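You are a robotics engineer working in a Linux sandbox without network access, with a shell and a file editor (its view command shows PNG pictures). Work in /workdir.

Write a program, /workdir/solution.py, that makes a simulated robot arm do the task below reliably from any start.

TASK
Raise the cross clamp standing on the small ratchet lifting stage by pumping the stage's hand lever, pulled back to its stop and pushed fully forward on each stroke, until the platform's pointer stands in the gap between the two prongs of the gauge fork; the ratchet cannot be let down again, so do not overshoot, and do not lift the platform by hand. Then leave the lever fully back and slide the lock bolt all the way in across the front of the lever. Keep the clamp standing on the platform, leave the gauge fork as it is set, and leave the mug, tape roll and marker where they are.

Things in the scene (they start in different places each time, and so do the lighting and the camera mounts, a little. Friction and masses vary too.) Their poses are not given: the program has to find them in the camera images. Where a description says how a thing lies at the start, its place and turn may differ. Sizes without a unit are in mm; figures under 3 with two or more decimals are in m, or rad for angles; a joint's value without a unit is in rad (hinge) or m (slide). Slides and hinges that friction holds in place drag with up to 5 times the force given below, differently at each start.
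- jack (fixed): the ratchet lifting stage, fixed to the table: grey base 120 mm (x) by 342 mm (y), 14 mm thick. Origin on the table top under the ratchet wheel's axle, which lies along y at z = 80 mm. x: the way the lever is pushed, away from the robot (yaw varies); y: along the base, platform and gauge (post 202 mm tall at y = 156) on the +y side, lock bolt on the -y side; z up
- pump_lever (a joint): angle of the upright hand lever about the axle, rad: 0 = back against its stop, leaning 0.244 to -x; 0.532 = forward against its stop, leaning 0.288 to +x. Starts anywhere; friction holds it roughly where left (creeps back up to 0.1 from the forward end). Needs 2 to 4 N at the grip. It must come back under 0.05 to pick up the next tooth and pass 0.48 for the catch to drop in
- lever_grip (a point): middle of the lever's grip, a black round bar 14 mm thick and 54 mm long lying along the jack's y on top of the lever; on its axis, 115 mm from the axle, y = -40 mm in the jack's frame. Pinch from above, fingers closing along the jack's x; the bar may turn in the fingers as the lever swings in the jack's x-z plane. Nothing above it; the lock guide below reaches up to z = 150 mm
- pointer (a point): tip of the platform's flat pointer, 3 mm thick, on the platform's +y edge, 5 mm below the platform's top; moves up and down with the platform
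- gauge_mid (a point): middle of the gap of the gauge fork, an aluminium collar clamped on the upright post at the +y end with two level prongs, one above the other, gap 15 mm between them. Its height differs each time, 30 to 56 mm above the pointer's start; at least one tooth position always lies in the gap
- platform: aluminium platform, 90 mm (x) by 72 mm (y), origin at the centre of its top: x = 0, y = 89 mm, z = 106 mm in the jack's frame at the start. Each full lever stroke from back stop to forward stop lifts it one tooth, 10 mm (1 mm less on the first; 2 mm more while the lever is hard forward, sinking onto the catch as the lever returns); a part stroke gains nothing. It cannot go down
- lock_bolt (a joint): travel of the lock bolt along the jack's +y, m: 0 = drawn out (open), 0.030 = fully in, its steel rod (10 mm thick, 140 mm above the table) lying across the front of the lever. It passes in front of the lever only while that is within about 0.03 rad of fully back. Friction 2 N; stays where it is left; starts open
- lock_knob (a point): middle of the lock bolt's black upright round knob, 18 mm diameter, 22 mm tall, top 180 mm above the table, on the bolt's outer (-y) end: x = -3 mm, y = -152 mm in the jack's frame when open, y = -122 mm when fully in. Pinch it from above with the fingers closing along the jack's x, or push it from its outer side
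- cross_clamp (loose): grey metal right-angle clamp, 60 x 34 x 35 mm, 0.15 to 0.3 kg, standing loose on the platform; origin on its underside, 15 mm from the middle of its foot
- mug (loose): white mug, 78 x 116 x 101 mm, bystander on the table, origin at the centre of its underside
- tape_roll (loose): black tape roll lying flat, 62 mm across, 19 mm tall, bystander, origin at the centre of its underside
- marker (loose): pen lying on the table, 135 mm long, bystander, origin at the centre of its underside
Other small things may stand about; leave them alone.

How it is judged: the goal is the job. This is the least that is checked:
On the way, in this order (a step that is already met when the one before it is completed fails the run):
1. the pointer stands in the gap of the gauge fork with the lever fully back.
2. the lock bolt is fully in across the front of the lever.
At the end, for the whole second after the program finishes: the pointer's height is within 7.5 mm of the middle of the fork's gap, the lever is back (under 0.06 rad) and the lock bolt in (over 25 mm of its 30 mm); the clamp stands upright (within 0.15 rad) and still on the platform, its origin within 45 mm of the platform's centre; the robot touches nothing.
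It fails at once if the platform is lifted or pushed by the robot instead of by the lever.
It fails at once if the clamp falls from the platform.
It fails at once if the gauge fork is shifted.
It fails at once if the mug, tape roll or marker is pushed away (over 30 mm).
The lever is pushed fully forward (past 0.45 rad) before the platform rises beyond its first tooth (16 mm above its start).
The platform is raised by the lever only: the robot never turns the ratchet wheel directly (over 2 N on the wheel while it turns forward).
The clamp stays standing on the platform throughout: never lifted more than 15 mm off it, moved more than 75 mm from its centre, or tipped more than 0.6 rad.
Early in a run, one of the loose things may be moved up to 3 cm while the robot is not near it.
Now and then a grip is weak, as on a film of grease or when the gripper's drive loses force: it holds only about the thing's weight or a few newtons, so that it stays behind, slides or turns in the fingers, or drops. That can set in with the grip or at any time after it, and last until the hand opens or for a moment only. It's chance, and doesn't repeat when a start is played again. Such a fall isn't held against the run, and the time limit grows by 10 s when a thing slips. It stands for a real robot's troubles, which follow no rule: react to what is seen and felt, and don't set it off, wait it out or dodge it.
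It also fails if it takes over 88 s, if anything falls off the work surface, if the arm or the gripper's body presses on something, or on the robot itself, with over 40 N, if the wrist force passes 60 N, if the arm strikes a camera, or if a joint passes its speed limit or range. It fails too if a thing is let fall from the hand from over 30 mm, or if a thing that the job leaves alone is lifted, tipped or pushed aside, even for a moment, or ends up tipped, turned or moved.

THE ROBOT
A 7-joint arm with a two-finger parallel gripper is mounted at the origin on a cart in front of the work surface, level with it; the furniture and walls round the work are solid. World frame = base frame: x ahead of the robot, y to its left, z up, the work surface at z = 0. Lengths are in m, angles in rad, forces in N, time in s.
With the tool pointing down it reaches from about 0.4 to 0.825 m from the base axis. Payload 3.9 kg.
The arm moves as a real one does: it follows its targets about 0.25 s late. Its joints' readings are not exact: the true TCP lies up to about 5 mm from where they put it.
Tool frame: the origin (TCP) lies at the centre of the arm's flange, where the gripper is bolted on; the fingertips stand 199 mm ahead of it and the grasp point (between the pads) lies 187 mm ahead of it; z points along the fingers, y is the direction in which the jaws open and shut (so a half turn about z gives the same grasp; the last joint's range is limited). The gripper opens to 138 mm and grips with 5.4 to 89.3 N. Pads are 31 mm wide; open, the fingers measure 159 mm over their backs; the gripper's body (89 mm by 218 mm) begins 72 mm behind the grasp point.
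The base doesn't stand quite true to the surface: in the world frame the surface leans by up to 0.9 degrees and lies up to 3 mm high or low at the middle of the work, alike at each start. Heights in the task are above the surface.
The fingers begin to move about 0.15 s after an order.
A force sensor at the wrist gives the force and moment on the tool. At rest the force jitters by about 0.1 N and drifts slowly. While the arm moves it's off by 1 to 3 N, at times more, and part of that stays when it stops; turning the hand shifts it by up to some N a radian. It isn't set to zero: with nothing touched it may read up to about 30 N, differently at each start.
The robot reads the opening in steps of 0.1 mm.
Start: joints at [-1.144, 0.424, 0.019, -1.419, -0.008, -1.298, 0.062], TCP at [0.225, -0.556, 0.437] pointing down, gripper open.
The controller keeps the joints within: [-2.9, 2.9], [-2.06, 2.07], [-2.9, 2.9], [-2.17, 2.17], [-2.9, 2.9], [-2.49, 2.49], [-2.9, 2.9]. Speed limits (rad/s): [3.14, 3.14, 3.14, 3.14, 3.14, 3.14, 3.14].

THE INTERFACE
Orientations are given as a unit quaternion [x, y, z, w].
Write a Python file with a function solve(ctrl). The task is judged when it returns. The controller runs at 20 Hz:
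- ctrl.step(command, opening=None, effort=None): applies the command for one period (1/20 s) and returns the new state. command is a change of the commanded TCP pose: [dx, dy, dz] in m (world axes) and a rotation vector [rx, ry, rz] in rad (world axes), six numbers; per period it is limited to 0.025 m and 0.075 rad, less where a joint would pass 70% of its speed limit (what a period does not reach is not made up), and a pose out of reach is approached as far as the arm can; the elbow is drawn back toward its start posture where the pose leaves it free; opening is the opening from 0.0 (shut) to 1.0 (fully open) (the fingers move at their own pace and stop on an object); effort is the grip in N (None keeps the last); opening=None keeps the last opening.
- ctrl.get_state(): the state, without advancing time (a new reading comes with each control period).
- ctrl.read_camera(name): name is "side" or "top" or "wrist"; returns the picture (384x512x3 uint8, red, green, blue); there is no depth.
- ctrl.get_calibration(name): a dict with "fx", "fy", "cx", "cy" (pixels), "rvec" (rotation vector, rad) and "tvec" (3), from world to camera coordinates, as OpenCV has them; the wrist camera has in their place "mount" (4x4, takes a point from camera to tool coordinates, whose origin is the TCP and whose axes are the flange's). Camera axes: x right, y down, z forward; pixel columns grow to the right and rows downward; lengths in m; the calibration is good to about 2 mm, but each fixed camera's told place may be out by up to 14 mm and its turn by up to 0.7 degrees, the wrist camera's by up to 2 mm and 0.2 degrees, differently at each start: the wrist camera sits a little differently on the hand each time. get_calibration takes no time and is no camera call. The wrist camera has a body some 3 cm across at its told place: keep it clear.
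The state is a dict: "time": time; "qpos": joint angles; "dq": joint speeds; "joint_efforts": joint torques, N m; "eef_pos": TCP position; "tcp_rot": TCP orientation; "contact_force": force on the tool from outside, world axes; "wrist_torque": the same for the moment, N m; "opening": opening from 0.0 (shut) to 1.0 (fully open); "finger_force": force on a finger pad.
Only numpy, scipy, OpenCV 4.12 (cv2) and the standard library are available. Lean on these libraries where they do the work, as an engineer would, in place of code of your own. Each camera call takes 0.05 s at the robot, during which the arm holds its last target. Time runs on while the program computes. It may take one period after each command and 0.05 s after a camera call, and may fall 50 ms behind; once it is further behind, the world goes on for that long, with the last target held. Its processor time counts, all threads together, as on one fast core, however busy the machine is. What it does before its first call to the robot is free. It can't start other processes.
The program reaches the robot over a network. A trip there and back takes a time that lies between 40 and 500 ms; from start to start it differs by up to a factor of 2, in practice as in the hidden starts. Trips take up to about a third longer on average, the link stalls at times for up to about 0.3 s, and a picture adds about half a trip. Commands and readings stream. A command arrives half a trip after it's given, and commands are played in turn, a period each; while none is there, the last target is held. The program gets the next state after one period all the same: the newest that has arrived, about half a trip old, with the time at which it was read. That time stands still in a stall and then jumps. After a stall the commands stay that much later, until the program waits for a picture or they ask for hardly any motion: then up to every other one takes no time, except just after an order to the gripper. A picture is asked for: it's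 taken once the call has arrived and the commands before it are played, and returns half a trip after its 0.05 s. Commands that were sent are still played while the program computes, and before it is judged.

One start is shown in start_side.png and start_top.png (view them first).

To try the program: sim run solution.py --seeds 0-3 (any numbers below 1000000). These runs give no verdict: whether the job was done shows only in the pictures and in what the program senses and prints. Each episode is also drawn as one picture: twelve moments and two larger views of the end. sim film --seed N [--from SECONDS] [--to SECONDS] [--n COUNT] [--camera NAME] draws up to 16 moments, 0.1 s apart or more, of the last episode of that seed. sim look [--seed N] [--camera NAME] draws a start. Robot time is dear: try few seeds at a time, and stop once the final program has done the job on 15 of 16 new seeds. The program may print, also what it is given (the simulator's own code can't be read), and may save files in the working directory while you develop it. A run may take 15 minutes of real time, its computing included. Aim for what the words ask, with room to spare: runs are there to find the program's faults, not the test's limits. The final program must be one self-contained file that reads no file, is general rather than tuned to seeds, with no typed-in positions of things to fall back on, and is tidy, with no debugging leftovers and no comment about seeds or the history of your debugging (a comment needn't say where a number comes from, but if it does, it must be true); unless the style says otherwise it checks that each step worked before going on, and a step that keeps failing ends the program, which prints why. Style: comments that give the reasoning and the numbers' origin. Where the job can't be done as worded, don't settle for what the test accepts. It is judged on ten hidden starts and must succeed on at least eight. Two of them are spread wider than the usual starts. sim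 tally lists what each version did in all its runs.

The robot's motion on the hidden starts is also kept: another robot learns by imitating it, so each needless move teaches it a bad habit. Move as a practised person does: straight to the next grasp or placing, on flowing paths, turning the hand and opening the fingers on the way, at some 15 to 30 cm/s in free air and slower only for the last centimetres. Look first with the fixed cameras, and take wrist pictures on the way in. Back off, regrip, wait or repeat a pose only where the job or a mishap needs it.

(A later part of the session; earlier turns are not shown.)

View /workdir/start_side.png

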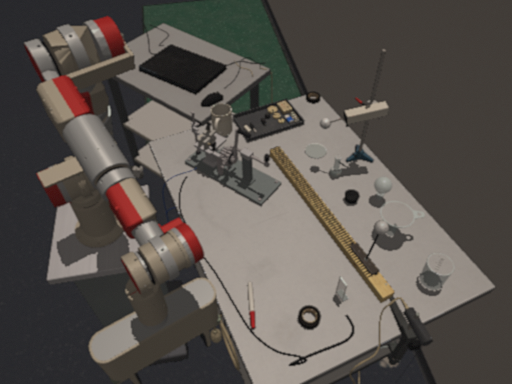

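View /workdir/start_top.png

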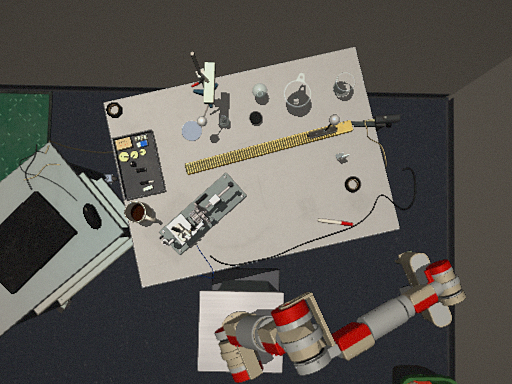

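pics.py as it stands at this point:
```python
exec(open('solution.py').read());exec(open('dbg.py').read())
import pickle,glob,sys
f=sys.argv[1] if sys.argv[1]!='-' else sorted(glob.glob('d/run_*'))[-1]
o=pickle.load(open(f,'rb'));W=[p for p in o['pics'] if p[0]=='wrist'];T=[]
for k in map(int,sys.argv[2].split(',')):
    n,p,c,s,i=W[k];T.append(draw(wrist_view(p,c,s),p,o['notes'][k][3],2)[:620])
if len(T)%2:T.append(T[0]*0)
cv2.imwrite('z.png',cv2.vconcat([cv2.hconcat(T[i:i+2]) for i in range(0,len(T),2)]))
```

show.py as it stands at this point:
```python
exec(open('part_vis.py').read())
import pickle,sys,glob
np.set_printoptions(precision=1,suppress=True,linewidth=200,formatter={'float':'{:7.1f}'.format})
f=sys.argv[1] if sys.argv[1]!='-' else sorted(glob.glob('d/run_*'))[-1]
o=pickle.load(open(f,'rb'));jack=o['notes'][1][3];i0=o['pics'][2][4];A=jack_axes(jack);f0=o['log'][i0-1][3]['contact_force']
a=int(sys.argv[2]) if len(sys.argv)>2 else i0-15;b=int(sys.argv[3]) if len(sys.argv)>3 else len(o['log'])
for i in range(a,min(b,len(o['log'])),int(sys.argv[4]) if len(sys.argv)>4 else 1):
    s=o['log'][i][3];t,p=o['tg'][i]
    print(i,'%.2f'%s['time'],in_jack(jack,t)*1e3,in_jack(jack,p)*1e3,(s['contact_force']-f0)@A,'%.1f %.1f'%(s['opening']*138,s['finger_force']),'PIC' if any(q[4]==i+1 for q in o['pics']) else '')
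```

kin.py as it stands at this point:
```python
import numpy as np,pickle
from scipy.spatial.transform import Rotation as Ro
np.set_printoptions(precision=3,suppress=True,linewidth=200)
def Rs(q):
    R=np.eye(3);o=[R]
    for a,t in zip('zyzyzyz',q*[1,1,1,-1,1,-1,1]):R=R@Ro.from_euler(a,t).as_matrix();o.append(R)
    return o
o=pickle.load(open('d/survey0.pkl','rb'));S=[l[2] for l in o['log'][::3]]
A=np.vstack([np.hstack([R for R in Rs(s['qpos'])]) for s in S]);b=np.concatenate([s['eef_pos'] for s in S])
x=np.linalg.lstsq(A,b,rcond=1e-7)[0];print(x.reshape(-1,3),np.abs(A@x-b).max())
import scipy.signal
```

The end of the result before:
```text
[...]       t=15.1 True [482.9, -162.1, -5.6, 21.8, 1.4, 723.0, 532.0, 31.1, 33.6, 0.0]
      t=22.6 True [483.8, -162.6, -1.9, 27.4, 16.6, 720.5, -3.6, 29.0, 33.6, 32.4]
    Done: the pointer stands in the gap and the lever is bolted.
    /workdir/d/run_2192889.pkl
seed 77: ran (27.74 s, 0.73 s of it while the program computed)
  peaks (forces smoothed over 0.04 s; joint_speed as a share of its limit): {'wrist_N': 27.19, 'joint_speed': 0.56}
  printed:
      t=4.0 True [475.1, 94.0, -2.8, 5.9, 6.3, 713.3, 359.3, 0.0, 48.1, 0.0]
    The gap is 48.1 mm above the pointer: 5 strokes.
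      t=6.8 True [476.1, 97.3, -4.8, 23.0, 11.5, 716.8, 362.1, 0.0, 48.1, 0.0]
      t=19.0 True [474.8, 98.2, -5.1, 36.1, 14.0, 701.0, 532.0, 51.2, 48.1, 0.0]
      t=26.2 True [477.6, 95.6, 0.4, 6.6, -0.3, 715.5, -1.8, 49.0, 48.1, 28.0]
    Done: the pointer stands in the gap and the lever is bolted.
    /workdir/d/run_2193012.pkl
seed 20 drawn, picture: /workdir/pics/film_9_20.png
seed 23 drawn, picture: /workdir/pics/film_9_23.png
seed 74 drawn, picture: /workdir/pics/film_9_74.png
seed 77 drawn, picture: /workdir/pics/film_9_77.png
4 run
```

```bash
cd /workdir; python3 pics.py d/run_2193647.pkl 0,1,2,3; python3 show.py d/run_2193105.pkl 0 1000 2 | sed -n '52,100p;215,290p'
```

View /workdir/z.png

```text
102 5.97 [   15.6   -40.8   205.5] [   20.8   -26.3   248.1] [   -0.6     0.9     0.5] 52.0 0.0 
104 6.08 [   15.5   -40.9   197.6] [   18.1   -37.5   242.7] [   -0.0    -0.0     0.8] 52.0 0.0 
106 6.16 [   15.5   -41.0   194.2] [   14.9   -44.5   234.8] [   -1.9    -2.5     1.2] 52.0 0.0 
108 6.27 [   15.5   -41.0   193.7] [   16.7   -44.5   223.9] [    0.6     0.9     1.3] 52.0 0.0 
110 6.36 [   15.5   -41.0   193.7] [   16.6   -44.2   213.7] [   -0.6     0.7     0.5] 52.0 0.0 
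112 6.38 [   15.5   -41.0   193.7] [   16.3   -44.1   212.0] [   -0.2     0.9     0.4] 52.0 0.0 
114 6.38 [   15.5   -41.0   193.7] [   16.3   -44.1   212.0] [   -0.2     0.9     0.4] 52.0 0.0 
116 6.67 [   15.5   -41.0   193.7] [   15.8   -42.0   196.4] [    0.0     0.0     0.0] 52.0 0.0 PIC
118 7.26 [   15.5   -41.0   193.7] [   16.0   -38.4   192.8] [   -0.4    -0.0     0.2] 26.7 0.0 
120 7.36 [   15.4   -38.2   193.1] [   17.5   -38.0   192.8] [    0.6    -2.5     0.8] 13.7 20.0 
122 7.45 [   11.8   -38.2   193.5] [   17.5   -38.0   192.8] [    3.5    -1.6    -1.6] 13.7 20.0 
124 7.56 [    1.7   -38.2   194.1] [   17.5   -38.1   192.8] [    4.0    -1.2    -0.8] 13.7 20.0 
126 7.66 [  -12.0   -38.2   193.5] [   17.4   -38.1   192.8] [    5.3    -1.2    -2.2] 13.7 20.0 
128 7.76 [  -25.5   -38.2   191.3] [   17.3   -38.1   192.9] [    6.1    -1.3    -2.1] 13.7 20.0 
130 7.83 [  -35.4   -38.2   188.9] [   17.1   -38.1   192.9] [    7.1     0.7    -1.5] 13.7 20.0 
132 7.97 [  -38.8   -38.2   188.0] [   10.2   -38.1   193.9] [   10.0     1.6     3.1] 13.7 20.0 
134 8.02 [  -38.9   -38.2   188.0] [    5.7   -38.1   194.4] [    9.7     1.6     6.4] 13.7 20.0 
136 8.15 [  -38.9   -38.2   188.0] [   -8.3   -38.1   194.4] [    9.4     1.3    10.5] 13.7 20.0 
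138 8.22 [  -38.9   -38.2   188.0] [  -16.2   -38.1   193.1] [    7.7     1.2     9.7] 13.7 20.0 
140 8.35 [  -38.9   -38.2   188.0] [  -24.2   -38.2   191.2] [    6.9     2.4     7.8] 13.7 20.0 
142 8.46 [  -38.9   -38.2   188.0] [  -27.3   -38.2   190.3] [    7.3     2.2     6.9] 13.7 20.0 
144 8.54 [  -38.9   -38.2   188.0] [  -27.3   -38.2   190.3] [    9.0     2.4     7.2] 13.7 20.0 
146 8.62 [  -39.0   -38.2   187.8] [  -27.4   -38.2   190.3] [    9.5     2.4     7.0] 13.7 20.0 
148 8.77 [  -35.5   -38.2   188.7] [  -27.4   -38.1   190.3] [   10.4     1.7     5.7] 13.7 20.0 
150 8.85 [  -25.3   -38.2   191.2] [  -27.4   -38.1   190.3] [   10.9     1.4     5.1] 13.7 20.0 
152 8.97 [  -11.5   -38.2   193.5] [  -27.4   -38.1   190.3] [   11.7     0.6     3.8] 13.7 20.0 
154 9.06 [    2.6   -38.2   194.1] [  -27.4   -38.0   190.4] [   11.9    -1.5     2.3] 13.7 20.0 
156 9.16 [   16.7   -38.2   193.0] [  -27.3   -38.0   190.4] [    4.2    -2.4     1.2] 13.7 20.0 
158 9.23 [   30.4   -38.2   190.2] [  -27.3   -38.0   190.4] [   -1.2    -0.0     0.2] 13.7 20.0 
160 9.29 [   40.5   -38.2   187.2] [  -27.2   -38.0   190.6] [   -3.2     2.1    -1.1] 13.7 20.0 
162 9.45 [   44.0   -38.2   186.2] [  -16.7   -38.4   192.3] [  -12.2     9.6    13.7] 13.8 20.0 
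164 9.53 [   44.1   -38.2   186.1] [   -6.5   -38.5   192.6] [  -12.5     9.0    17.6] 13.8 20.1 
166 9.66 [   44.1   -38.2   186.1] [   12.5   -38.4   191.0] [   -9.8     5.7    11.5] 13.8 20.0 
168 9.77 [   44.1   -38.2   186.1] [   22.8   -38.4   188.8] [   -7.9     4.6    10.2] 13.7 20.0 
170 9.86 [   44.1   -38.2   186.1] [   28.2   -38.4   187.2] [   -8.5     4.2     9.0] 13.7 20.0 
172 9.96 [   44.1   -38.2   186.1] [   31.1   -38.5   186.3] [   -8.0     4.5     8.5] 13.7 20.0 
174 10.05 [   43.2   -38.2   186.4] [   32.4   -38.5   185.8] [   -8.1     4.2     7.9] 13.7 20.0 
176 10.14 [   36.1   -38.2   188.5] [   32.9   -38.5   185.6] [   -8.6     4.6     8.0] 13.7 20.0 
178 10.22 [   22.9   -38.2   191.9] [   33.1   -38.5   185.6] [   -8.4     4.9     8.3] 13.7 20.0 
180 10.36 [    8.3   -38.2   193.9] [   33.1   -38.5   185.6] [   -8.7     4.9     8.4] 13.7 20.0 
182 10.47 [   -6.5   -38.2   193.9] [   33.1   -38.5   185.6] [   -7.4     4.2     6.8] 13.7 20.0 
184 10.53 [  -21.1   -38.2   192.1] [   33.1   -38.4   185.7] [   -6.6     2.6     0.5] 13.7 20.0 
186 10.65 [  -34.3   -38.2   189.0] [   32.4   -38.3   186.2] [    3.9    -1.6   -12.1] 13.7 20.0 
188 10.73 [  -41.5   -38.2   187.2] [   25.2   -38.2   188.4] [    5.1    -5.0   -12.9] 13.7 20.0 
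190 10.86 [  -42.7   -38.2   186.9] [   10.7   -38.2   191.5] [    7.3    -2.8    -9.2] 13.7 20.0 
192 10.94 [  -42.7   -38.2   186.9] [    0.6   -38.2   192.5] [    8.4    -1.9    -5.1] 13.7 20.0 
194 11.03 [  -42.7   -38.2   186.9] [  -10.3   -38.2   192.6] [    8.0    -1.8    -1.0] 13.7 20.0 
196 11.15 [  -42.7   -38.2   186.9] [  -21.7   -38.2   191.7] [    7.9    -0.1     1.9] 13.7 20.0 
198 11.26 [  -42.9   -38.2   186.9] [  -27.2   -38.2   190.8] [    7.8    -0.1     2.3] 13.7 20.0 
428 23.48 [  -27.3   -39.4   187.6] [  -27.5   -39.4   187.6] [   16.2     2.1    13.5] 13.7 20.0 
430 23.54 [  -27.3   -39.4   187.6] [  -27.4   -39.4   187.6] [   16.0     2.0    13.7] 13.7 20.0 
432 23.58 [  -27.3   -39.4   187.6] [  -27.5   -39.4   187.6] [   16.0     2.0    13.3] 13.7 20.0 
434 23.58 [  -27.3   -39.4   187.6] [  -27.5   -39.4   187.6] [   16.0     2.0    13.3] 13.7 20.0 
436 23.88 [  -27.3   -39.4   187.6] [  -31.0   -37.7   187.5] [   -1.2    -0.5    -0.7] 24.8 0.0 
438 23.96 [  -27.2   -40.3   187.5] [  -32.0   -37.2   187.3] [   -1.6     0.6     0.3] 42.8 0.0 
440 24.08 [  -25.9   -46.3   186.5] [  -27.1   -39.5   187.9] [    0.7    -0.5     0.2] 51.4 0.0 
442 24.17 [  -23.3   -59.5   184.4] [  -27.0   -39.1   187.8] [   -0.2    -0.5    -0.0] 51.9 0.0 
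444 24.29 [  -19.6   -77.8   181.4] [  -26.8   -39.0   187.8] [   -0.0    -0.2    -0.2] 52.0 0.0 
446 24.38 [  -15.7   -97.1   178.3] [  -26.8   -39.2   187.8] [   -0.2    -0.2    -0.1] 52.3 0.0 
448 24.48 [  -11.8  -116.3   175.2] [  -26.8   -40.3   187.7] [    0.1     0.9    -0.2] 62.2 0.0 
450 24.59 [   -8.1  -134.6   172.3] [  -26.8   -44.3   187.0] [   -0.7     1.2     0.8] 63.8 0.0 
452 24.68 [   -5.4  -147.8   170.2] [  -25.3   -52.7   185.6] [    0.3     1.5    -0.1] 64.0 0.0 
454 24.77 [   -4.2  -153.8   169.2] [  -22.1   -65.9   183.7] [   -0.4     1.7     0.3] 64.0 0.0 
456 24.87 [   -4.0  -154.7   169.1] [  -18.3   -81.3   181.2] [    0.4     0.3    -0.2] 64.0 0.0 
458 24.98 [   -4.0  -154.7   169.1] [  -14.9  -101.3   178.1] [   -1.0     0.5     0.4] 64.0 0.0 
460 25.08 [   -4.0  -154.7   169.1] [  -11.7  -121.8   174.9] [   -0.1     1.1    -0.0] 64.0 0.0 
462 25.18 [   -4.0  -154.7   169.1] [   -8.5  -138.1   172.6] [    0.9    -0.3    -0.5] 64.0 0.0 
464 25.28 [   -4.0  -154.7   169.1] [  -10.1  -151.0   170.7] [   -1.8    -3.8    -0.4] 64.0 0.0 
466 25.38 [   -4.0  -154.7   169.1] [   -7.8  -153.8   170.0] [    0.5     0.4     0.2] 64.0 0.0 
468 25.44 [   -4.0  -154.7   169.1] [   -5.1  -153.4   169.6] [   -0.2    -0.2    -0.0] 64.0 0.0 
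470 25.59 [   -4.0  -154.7   169.1] [   -1.3  -151.4   169.4] [   -0.2    -0.0    -0.0] 64.0 0.0 
472 25.68 [   -4.0  -154.7   169.1] [   -0.5  -151.2   169.3] [    0.4     0.6    -0.3] 64.0 0.0 
474 25.77 [   -4.0  -154.7   169.1] [   -1.9  -152.7   169.3] [    0.0    -0.2     0.0] 64.0 0.0 
476 25.83 [   -4.0  -154.7   169.1] [   -2.4  -153.3   169.3] [    0.1    -0.1     0.1] 64.0 0.0 
478 25.98 [   -4.0  -154.7   169.1] [   -3.4  -154.3   169.3] [   -0.0    -0.1     0.2] 45.1 0.0 
480 26.08 [   -4.0  -154.7   169.1] [   -3.6  -154.7   169.3] [   -0.4    -0.1     0.1] 18.8 0.4 
482 26.16 [   -3.6  -153.6   169.3] [   -3.1  -154.7   169.3] [    0.7    -1.0    -1.8] 17.4 40.0 
484 26.28 [   -3.5  -146.7   169.3] [   -3.1  -154.7   169.3] [    0.6    -0.0     0.4] 17.4 40.0 
486 26.38 [   -3.3  -134.0   169.2] [   -3.1  -154.7   169.3] [    0.5     0.6     1.4] 17.4 40.0 
488 26.48 [   -3.2  -121.3   169.2] [   -3.1  -154.7   169.2] [    0.6     1.0     1.9] 17.4 40.0 
490 26.58 [   -3.1  -114.4   169.2] [   -3.1  -154.7   169.2] [    0.6     1.1     2.0] 17.4 40.0 
492 26.69 [   -3.0  -113.2   169.2] [   -3.1  -154.7   169.3] [    0.2     0.6     2.3] 17.4 40.0 
494 26.78 [   -3.0  -113.2   169.2] [   -3.2  -154.7   169.3] [    2.5    -4.4     0.2] 17.4 40.0 
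496 26.88 [   -3.0  -113.2   169.2] [   -3.3  -151.8   169.3] [    7.1    -9.8    -3.4] 17.4 40.0 
498 26.96 [   -3.0  -113.2   169.2] [   -3.1  -140.1   169.1] [    2.6    -4.2     0.2] 17.4 40.0 
500 27.08 [   -3.0  -113.2   169.2] [   -3.0  -127.9   168.9] [    2.8    -3.7    -2.5] 17.4 40.0 
502 27.18 [   -3.0  -113.2   169.2] [   -3.1  -127.8   169.1] [    7.5   -10.0    -8.8] 17.4 40.0 
504 27.27 [   -3.0  -113.6   169.2] [   -3.1  -127.8   169.1] [    7.6   -13.5   -10.4] 17.4 40.0 
506 27.36 [   -3.1  -120.5   169.1] [   -3.1  -127.8   169.1] [    8.4   -14.3   -10.9] 17.4 40.0 
508 27.44 [   -3.1  -127.5   169.1] [   -3.1  -127.8   169.1] [    8.8   -14.7   -11.1] 17.4 40.0 
510 27.57 [   -3.1  -127.8   169.1] [   -3.1  -127.8   169.1] [    9.0   -14.8   -11.2] 17.4 40.0 
512 27.68 [   -3.1  -127.8   169.1] [   -3.2  -127.8   169.1] [   10.0   -12.9   -10.3] 17.4 40.0 
514 27.78 [   -3.1  -127.8   169.1] [   -3.1  -127.9   169.1] [    8.4    -9.2   -10.4] 17.4 40.0 
516 27.88 [   -3.1  -127.8   169.1] [   -3.1  -127.9   169.1] [    6.2    -6.8    -9.0] 17.9 13.6 
518 27.93 [   -3.1  -127.8   169.2] [   -6.1  -125.7   169.7] [   -0.7    -0.3    -0.0] 25.1 0.0 
520 28.08 [   -3.1  -127.8   171.5] [   -6.5  -126.3   169.9] [   -0.2    -0.5     0.9] 50.0 0.0 
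522 28.18 [   -3.1  -127.6   179.0] [   -4.5  -127.8   169.9] [    0.0    -0.4     0.4] 51.8 0.0 
524 28.28 [   -3.0  -127.4   191.7] [   -3.7  -127.7   169.6] [    0.6    -0.2     0.0] 51.9 0.0 
526 28.35 [   -2.9  -127.1   206.5] [   -3.1  -127.8   169.8] [    0.5    -0.3     0.2] 52.0 0.0 
528 28.48 [   -2.8  -126.9   219.2] [   -2.4  -127.4   171.7] [    0.4    -0.1    -0.7] 52.0 0.0 
530 28.56 [   -2.8  -126.7   226.7] [   -2.5  -126.7   174.5] [    0.1     0.3    -1.3] 52.0 0.0 
532 28.66 [   -2.8  -126.7   229.0] [   -2.3  -126.5   184.6] [    0.0     0.5     0.3] 52.0 0.0 
534 28.78 [   -2.8  -126.7   229.1] [   -1.8  -126.7   201.6] [   -0.5     0.9     1.1] 52.0 0.0 
536 28.88 [   -2.8  -126.7   229.1] [   -1.7  -126.8   213.6] [   -0.0    -0.0     0.7] 52.0 0.0 
538 28.95 [   -2.8  -126.7   229.1] [   -1.8  -126.7   219.5] [   -0.3     1.1     0.8] 52.0 0.0 PIC
```

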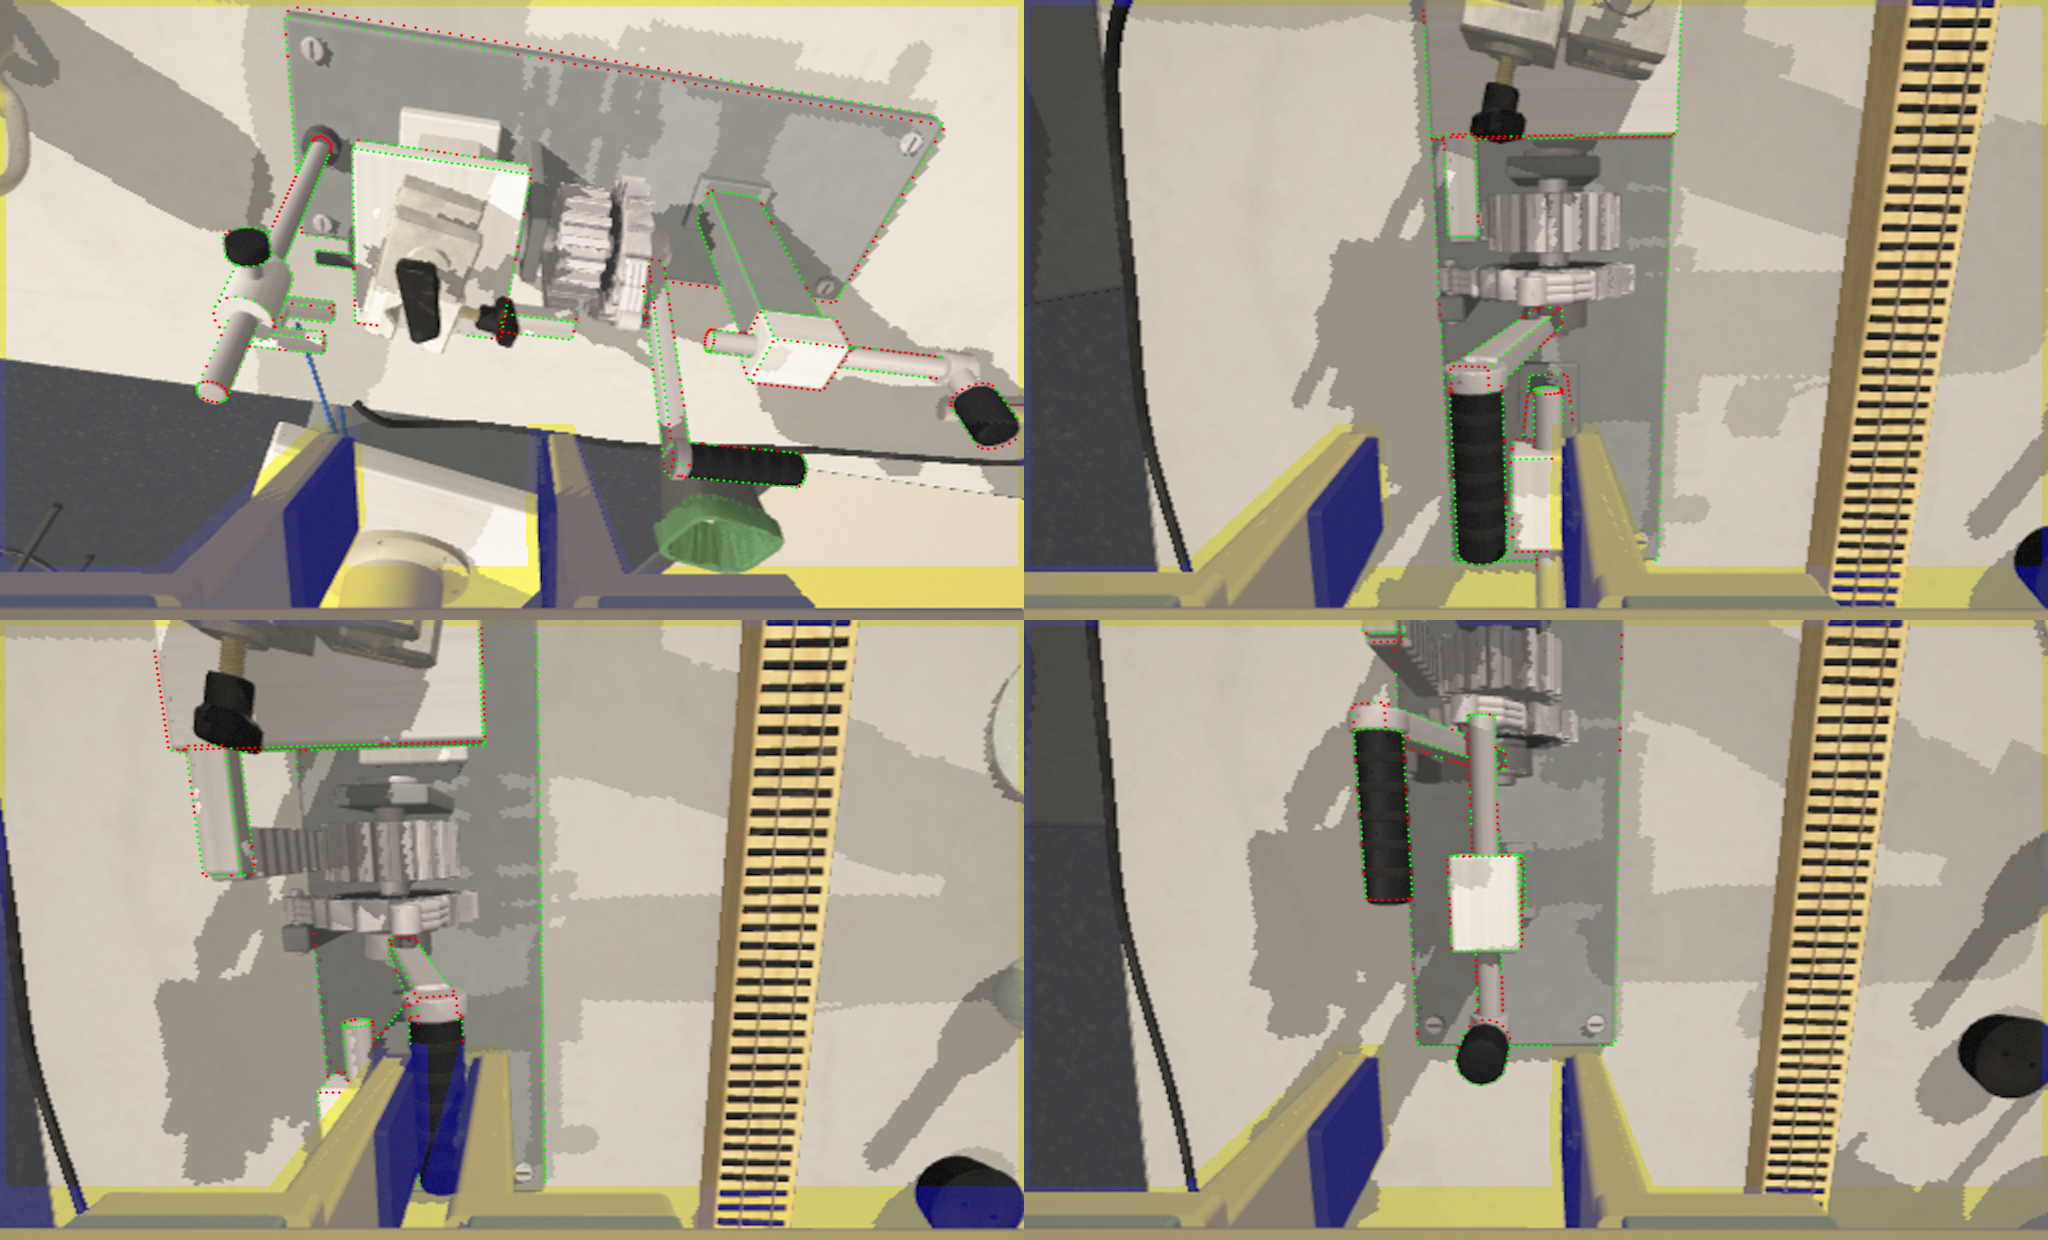

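```bash
cd /workdir; cat > cal2.py <<'E'
exec(open('solution.py').read());exec(open('dbg.py').read())
import pickle,glob,sys
np.set_printoptions(precision=1,suppress=True,linewidth=200)
D=[]  # view, pic, state, shared keys
o=pickle.load(open('d/survey0.pkl','rb'));S=pickle.load(open('d/S.pkl','rb'))
for (im,st),s in zip(o['shots'],S):
    s=s.copy();s[LEVER]=.057;s[GAUGE]=.0344;s[BOLT]=.001;D.append(dict(v=wrist_view(im,o['cal'],st),p=im,s=s,run='s',keys={LEVER:'s_l',GAUGE:'s_g',BOLT:'s_b'},kind='survey'))
for f in sorted(glob.glob('d/run_*'))[1:]:
    o=pickle.load(open(f,'rb'));W=[p for p in o['pics'] if p[0]=='wrist'];r=f[6:13]
    if r=='2188978':sel=[0,1]
    else:sel=[0,1,2,3]
    look=o['notes'][0][3]
    for k in sel:
        n,p,c,st,i=W[k];s=o['notes'][k][3].copy();v=wrist_view(p,c,st);keys={}
        if k<2:keys={LEVER:r+'l%d'%k,BOLT:r+'b'}
        if k==0:keys[GAUGE]=r+'g'
        if k==2:s[LIFT]=tooth_height(nearest_tooth(s[GAUGE]))+.002;keys={BOLT:r+'b'}
        if k==3:s[BOLT]=.03;s[LEVER]=0
        if k:
            s[2]=look[2];s[3]=look[3];s[4]=look[4]-.008;best=None
            for dx in(-.003,0,.003):
              for dy in(-.003,0,.003):
                t=s.copy();t[0]+=dx;t[1]+=dy;t=refine(v,t,[.004,.004,.001,.001,.001,.01,0,0,0,0],(6,4,3,2))
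                if best is None or agreement(v,t)>best[0]:best=(agreement(v,t),t)
            s=best[1]
        D.append(dict(v=v,p=p,s=s,run=r,keys=keys,kind=k))
R0=REST.copy();names='base col wheel guide pillar post bolt stem knob lever grip platform rack pointer clamp collar screw lp up'.split()
basis=[];lab=[];sig=[]
for k,n in enumerate(names):
    if LOOK[k]=='cover':continue
    m=OWNER==k
    for a in range(3):
        lo,hi=R0[m,a].min(),R0[m,a].max();u=(R0[m,a]-lo)/(hi-lo)
        for e,w in((0,1-u),(1,u)):
            B=np.zeros_like(R0);B[m,a]=w;basis.append(B);lab.append((n,'xyz'[a],e,(lo,hi)[e]*1000))
            tight=(n,'xyz'[a]) in[('base','x'),('base','z'),('post','x'),('post','y'),('knob','x'),('knob','y'),('platform','x'),('platform','y'),('grip','x'),('grip','z'),('bolt','x'),('bolt','z')] or (n,a,e) in[('post',2,1),('knob',2,1),('platform',2,1),('guide',2,1)]
            sig.append(.03 if tight else .7)
nb=len(basis);keys=sorted({k for d in D for k in d['keys'].values()});runs=sorted({d['run'] for d in D})
val={k:d['s'][j] for d in D for j,k in d['keys'].items()};g=np.zeros(nb);fs={r:np.zeros(2) for r in runs}
LENS=len(sys.argv)>1
def proj(self,P):
    l=(P-self.eye)@self.axes;x=l[...,:2]/np.maximum(l[...,2:],1e-3);f,k=self.lens
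    return x*(1+f/1000+k/1000*np.minimum((x**2).sum(-1,keepdims=True),1.5))*self.focal+self.centre
View.project=proj
for it,reach in enumerate([3,3,3,2,2,2,2,2,2]):
    n=nb+len(keys)+2*len(runs)+6*len(D);H=np.zeros((n,n));b=np.zeros(n);cur=R0+np.tensordot(g,basis,1)/1000;ag=[]
    for i,d in enumerate(D):
        REST=cur;v,s=d['v'],d['s'];v.lens=fs[d['run']]
        for j,k in d['keys'].items():s[j]=val[k]
        ol=Outline(v,s,3);P=ol.points(s);px=v.project(P);off,st=v.edges_near(px,ol,reach);J=np.zeros((len(px),n))
        df=lambda P,e:((v.project(P)-px)*ol.outward).sum(1)/e
        for j,k in d['keys'].items():J[:,nb+keys.index(k)]=df(ol.points(s+np.eye(10)[j]*1e-5),.01)
        for j in range(6):J[:,n-6*len(D)+6*i+j]=df(ol.points(s+np.eye(10)[j]*1e-5),.01)
        for j in range(2):v.lens=fs[d['run']]+np.eye(2)[j]*.1;J[:,nb+len(keys)+2*runs.index(d['run'])+j]=df(P,.1)
        v.lens=fs[d['run']]
        for j,B in enumerate(basis):REST=cur+B*1e-5;J[:,j]=df(ol.points(s),.01)
        w=st/(1+(4*off/reach)**2);H+=(J.T*w)@J;b+=(J.T*w)@off;ag.append(np.mean(st/(1+(off/.7)**2)))
    pr=np.r_[np.array(sig)**-2.,np.full(len(keys),1e-3),np.full(2*len(runs),1e-3 if LENS else 1e6),np.full(6*len(D),.02)];H+=np.diag(pr);b[:nb]-=pr[:nb]*g
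    a=np.zeros(n);a[[i for i,l in enumerate(lab) if l[:3] in(('lp','z',0),('lp','z',1),('up','z',0),('up','z',1))]]=1;H+=1e3*np.outer(a,a);b-=1e3*a*(a[:nb]@g)
    dx=np.linalg.solve(H,b);g+=dx[:nb]
    for j,k in enumerate(keys):val[k]+=dx[nb+j]/1e3
    for j,r in enumerate(runs):fs[r]=fs[r]+dx[nb+len(keys)+2*j:][:2]
    for i,d in enumerate(D):d['s'][:6]+=dx[n-6*len(D)+6*i:][:6]/1e3
    print(np.mean(ag))
for nme in names:
    x=[l[3]+gg for l,gg in zip(lab,g) if l[0]==nme]
    if x:print(nme,np.array(x))
print(fs)
for d,a in zip(D,ag):
    if d['kind']!='survey':print(d['run'],d['kind'],d['s']*1000,round(a,2))
print({k:round(v*1000,1) for k,v in val.items() if k[0]=='s'})
E
export OMP_NUM_THREADS=1 OPENBLAS_NUM_THREADS=1; python3 cal2.py > a.txt & python3 cal2.py lens > b.txt; wait; cat a.txt b.txt
```

```text
0.4077289435109086
0.4397057215904258
0.4465113489129728
0.45021135797971673
0.4519018536185179
0.45440204635792053
0.45555821191326956
0.4566256738862615
0.4570858164586061
base [ -60.    60.  -170.7  171.6    0.    14. ]
guide [-15.4   9.6 -89.8 -54.8 130.2 150. ]
pillar [-12.6   6.8 -87.  -57.8  18.6 131. ]
post [ -5.    5.  151.  161.   18.3 202. ]
bolt [  -8.     2.  -152.   -33.7  135.   145. ]
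knob [ -12.     6.  -161.  -143.   159.9  180. ]
lever [ -4.6   4.8 -19.8 -11.6  90.6 200.5]
grip [ -7.    7.  -66.9 -18.4 188.  202. ]
platform [-45.   45.   53.  125.   97.9 106. ]
rack [-40.  -28.9  17.6  54.5  96.2 105.6]
pointer [-15.2  -9.5 124.  142.8  99.8 102.5]
collar [-10.7  10.7 145.3 167.1  86.  116.3]
screw [ 19.4  25.8 148.4 163.8  93.4 109. ]
lp [-15.9  -8.1 127.9 158.1  88.9  93. ]
up [-15.7  -8.3 128.2 158.  108.8 113.2]
{'2188978': array([-0., -0.]), '2191431': array([-0., -0.]), '2192889': array([ 0., -0.]), '2193012': array([ 0., -0.]), '2193105': array([-0., -0.]), '2193647': array([-0., -0.]), 's': array([-0., -0.])}
2188978 0 [ 509.9 -160.9   -4.3    3.3   11.8  295.2  175.7    0.    44.4    1.3] 0.48
2188978 1 [ 514.9 -156.8   -3.7    3.2    2.   303.3  185.9   -5.5   44.7    1.3] 0.46
2191431 0 [575.1 -88.2  -3.9   5.4   2.1 268.  351.2   0.   53.1  -2.1] 0.47
2191431 1 [575.8 -85.5  -5.6   2.1  -2.4 270.5 357.9   0.   53.   -2.1] 0.42
2191431 2 [576.6 -86.3  -4.3   4.6  -4.2 269.8 532.   51.   53.   -2.1] 0.38
2191431 3 [575.6 -85.4   0.    5.8   2.  271.3   0.   49.   53.   30. ] 0.48
2192889 0 [ 481.  -167.8   -5.6    3.2    5.6  718.9  242.     0.    33.6    1.2] 0.52
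2192889 1 [ 483.5 -162.    -6.4    2.4    0.4  729.4  237.9    0.    33.6    1.2] 0.47
2192889 2 [ 483.7 -163.1   -6.6   14.4   -6.5  722.2  532.    31.    33.6    1.2] 0.49
2192889 3 [ 483.3 -162.2   -2.4    9.1   -1.9  725.6    0.    29.    33.6   30. ] 0.49
2193012 0 [474.9  93.7  -2.5   2.6   9.9 714.9 356.    0.   47.8   1.1] 0.47
2193012 1 [478.1  95.1  -4.1   2.2  -6.6 717.4 362.8   0.   48.1   1.1] 0.47
2193012 2 [478.1  95.9  -3.2  15.6  -3.1 715.  532.   51.   48.1   1.1] 0.43
2193012 3 [477.8  95.6   1.1   8.2   0.4 716.1   0.   49.   48.1  30. ] 0.45
2193105 0 [463.2  56.6  -2.9   7.8  14.3 637.7 391.9   0.   45.    1. ] 0.46
2193105 1 [466.5  57.6  -3.8  19.6   5.3 642.8 405.    0.   45.4   1. ] 0.42
2193105 2 [467.6  56.8  -3.5  15.8  -3.3 639.  532.   51.   45.4   1. ] 0.38
2193105 3 [467.6  56.6  -0.1   7.7   1.1 644.3   0.   49.   45.4  30. ] 0.48
2193647 0 [478.7  35.6  -1.3  -1.3   8.9 299.8  46.9   0.   48.3  -0.1] 0.42
2193647 1 [481.7  42.2  -3.    5.7   0.7 312.1  54.5   0.   48.1  -0.1] 0.47
2193647 2 [481.5  43.5  -1.1  21.8   3.5 310.5 532.   51.   48.1  -0.1] 0.48
2193647 3 [481.7  42.3   0.1   4.4  -2.1 314.7   0.   49.   48.1  30. ] 0.46
{'s_l': np.float64(57.0), 's_g': np.float64(34.0), 's_b': np.float64(0.6)}
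0.4077289435109086
0.4408187321686532
0.44771540996358844
0.4527066843985592
0.45399280032908607
0.45564990892110707
0.45668337219744437
0.4582098801364277
0.45911273201157904
base [ -60.    60.  -171.   171.7    0.    14. ]
guide [-15.4   9.6 -89.7 -54.7 130.2 150. ]
pillar [-12.7   6.7 -87.  -57.7  18.7 131. ]
post [ -5.    5.  151.  161.   18.2 202. ]
bolt [  -8.     2.  -152.   -33.4  135.   145. ]
knob [ -12.    6. -161. -143.  160.  180.]
lever [ -4.7   4.7 -19.6 -11.4  90.7 200.5]
grip [ -7.    7.  -66.7 -18.2 188.  202. ]
platform [-45.  45.  53. 125.  98. 106.]
rack [-40.  -28.9  17.7  54.5  96.2 105.8]
pointer [-15.2  -9.5 124.  142.8  99.8 102.5]
collar [-10.8  10.7 145.3 167.1  86.  116.3]
screw [ 19.4  25.9 148.3 163.8  93.4 108.9]
lp [-15.9  -8.1 127.9 158.1  89.   93.1]
up [-15.7  -8.3 128.2 158.  108.8 113.1]
{'2188978': array([ -2. , -11.7]), '2191431': array([-7.3, -5.2]), '2192889': array([ -0.9, -11.4]), '2193012': array([  2.7, -16.6]), '2193105': array([ -5.7, -10. ]), '2193647': array([ -4.4, -15.4]), 's': array([-1.8, -9. ])}
2188978 0 [ 511.2 -160.4   -3.2    3.8    9.   296.9  177.4    0.    44.1    1. ] 0.48
2188978 1 [ 514.9 -156.6   -2.7    3.8    2.2  303.4  186.1   -5.5   44.7    1. ] 0.46
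2191431 0 [577.  -87.4  -2.    6.   -0.1 268.9 352.1   0.   53.   -2.3] 0.47
2191431 1 [575.7 -85.   -3.3   2.3  -1.3 270.2 357.5   0.   53.   -2.3] 0.42
2191431 2 [576.5 -86.1  -2.6   3.1  -4.1 269.7 532.   51.   53.   -2.3] 0.38
2191431 3 [575.5 -84.9   1.9   7.6   2.5 270.9   0.   49.   53.   30. ] 0.48
2192889 0 [ 481.9 -166.9   -4.7    5.1    2.9  720.4  243.4    0.    33.4    1. ] 0.52
2192889 1 [ 483.4 -161.8   -5.7    2.9    1.1  729.4  237.9    0.    33.6    1. ] 0.47
2192889 2 [ 483.7 -163.2   -5.8   13.2   -7.2  722.4  532.    31.    33.6    1. ] 0.49
2192889 3 [ 483.1 -161.9   -1.8   10.8   -0.5  725.1    0.    29.    33.6   30. ] 0.49
2193012 0 [475.3  93.9  -2.4   3.1   8.5 716.3 356.4   0.   47.7   0.8] 0.48
2193012 1 [478.1  95.2  -4.1   3.2  -5.7 717.5 362.8   0.   48.1   0.8] 0.48
2193012 2 [478.   96.   -2.9  16.2  -2.  715.2 532.   51.   48.1   0.8] 0.44
2193012 3 [477.6  95.8   1.2  10.    1.9 716.4   0.   49.   48.1  30. ] 0.44
2193105 0 [464.8  58.1  -1.3   9.9  10.1 639.1 394.    0.   44.8   0.4] 0.46
2193105 1 [466.2  58.1  -2.   20.5   6.5 642.9 404.8   0.   45.4   0.4] 0.42
2193105 2 [466.5  57.8  -2.4  20.8   1.7 636.2 532.   51.   45.4   0.4] 0.37
2193105 3 [467.3  57.1   1.6   9.4   2.7 643.8   0.   49.   45.4  30. ] 0.48
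2193647 0 [480.6  36.4   0.4   0.1   5.8 301.8  46.7   0.   47.8  -0.4] 0.42
2193647 1 [481.5  42.7  -1.4   6.4   1.  311.8  55.    0.   48.1  -0.4] 0.46
2193647 2 [481.4  43.9   0.7  22.2   4.1 310.5 532.   51.   48.1  -0.4] 0.48
2193647 3 [481.5  42.9   2.1   6.9  -0.5 314.3   0.   49.   48.1  30. ] 0.47
{'s_l': np.float64(57.3), 's_g': np.float64(34.0), 's_b': np.float64(0.6)}
```

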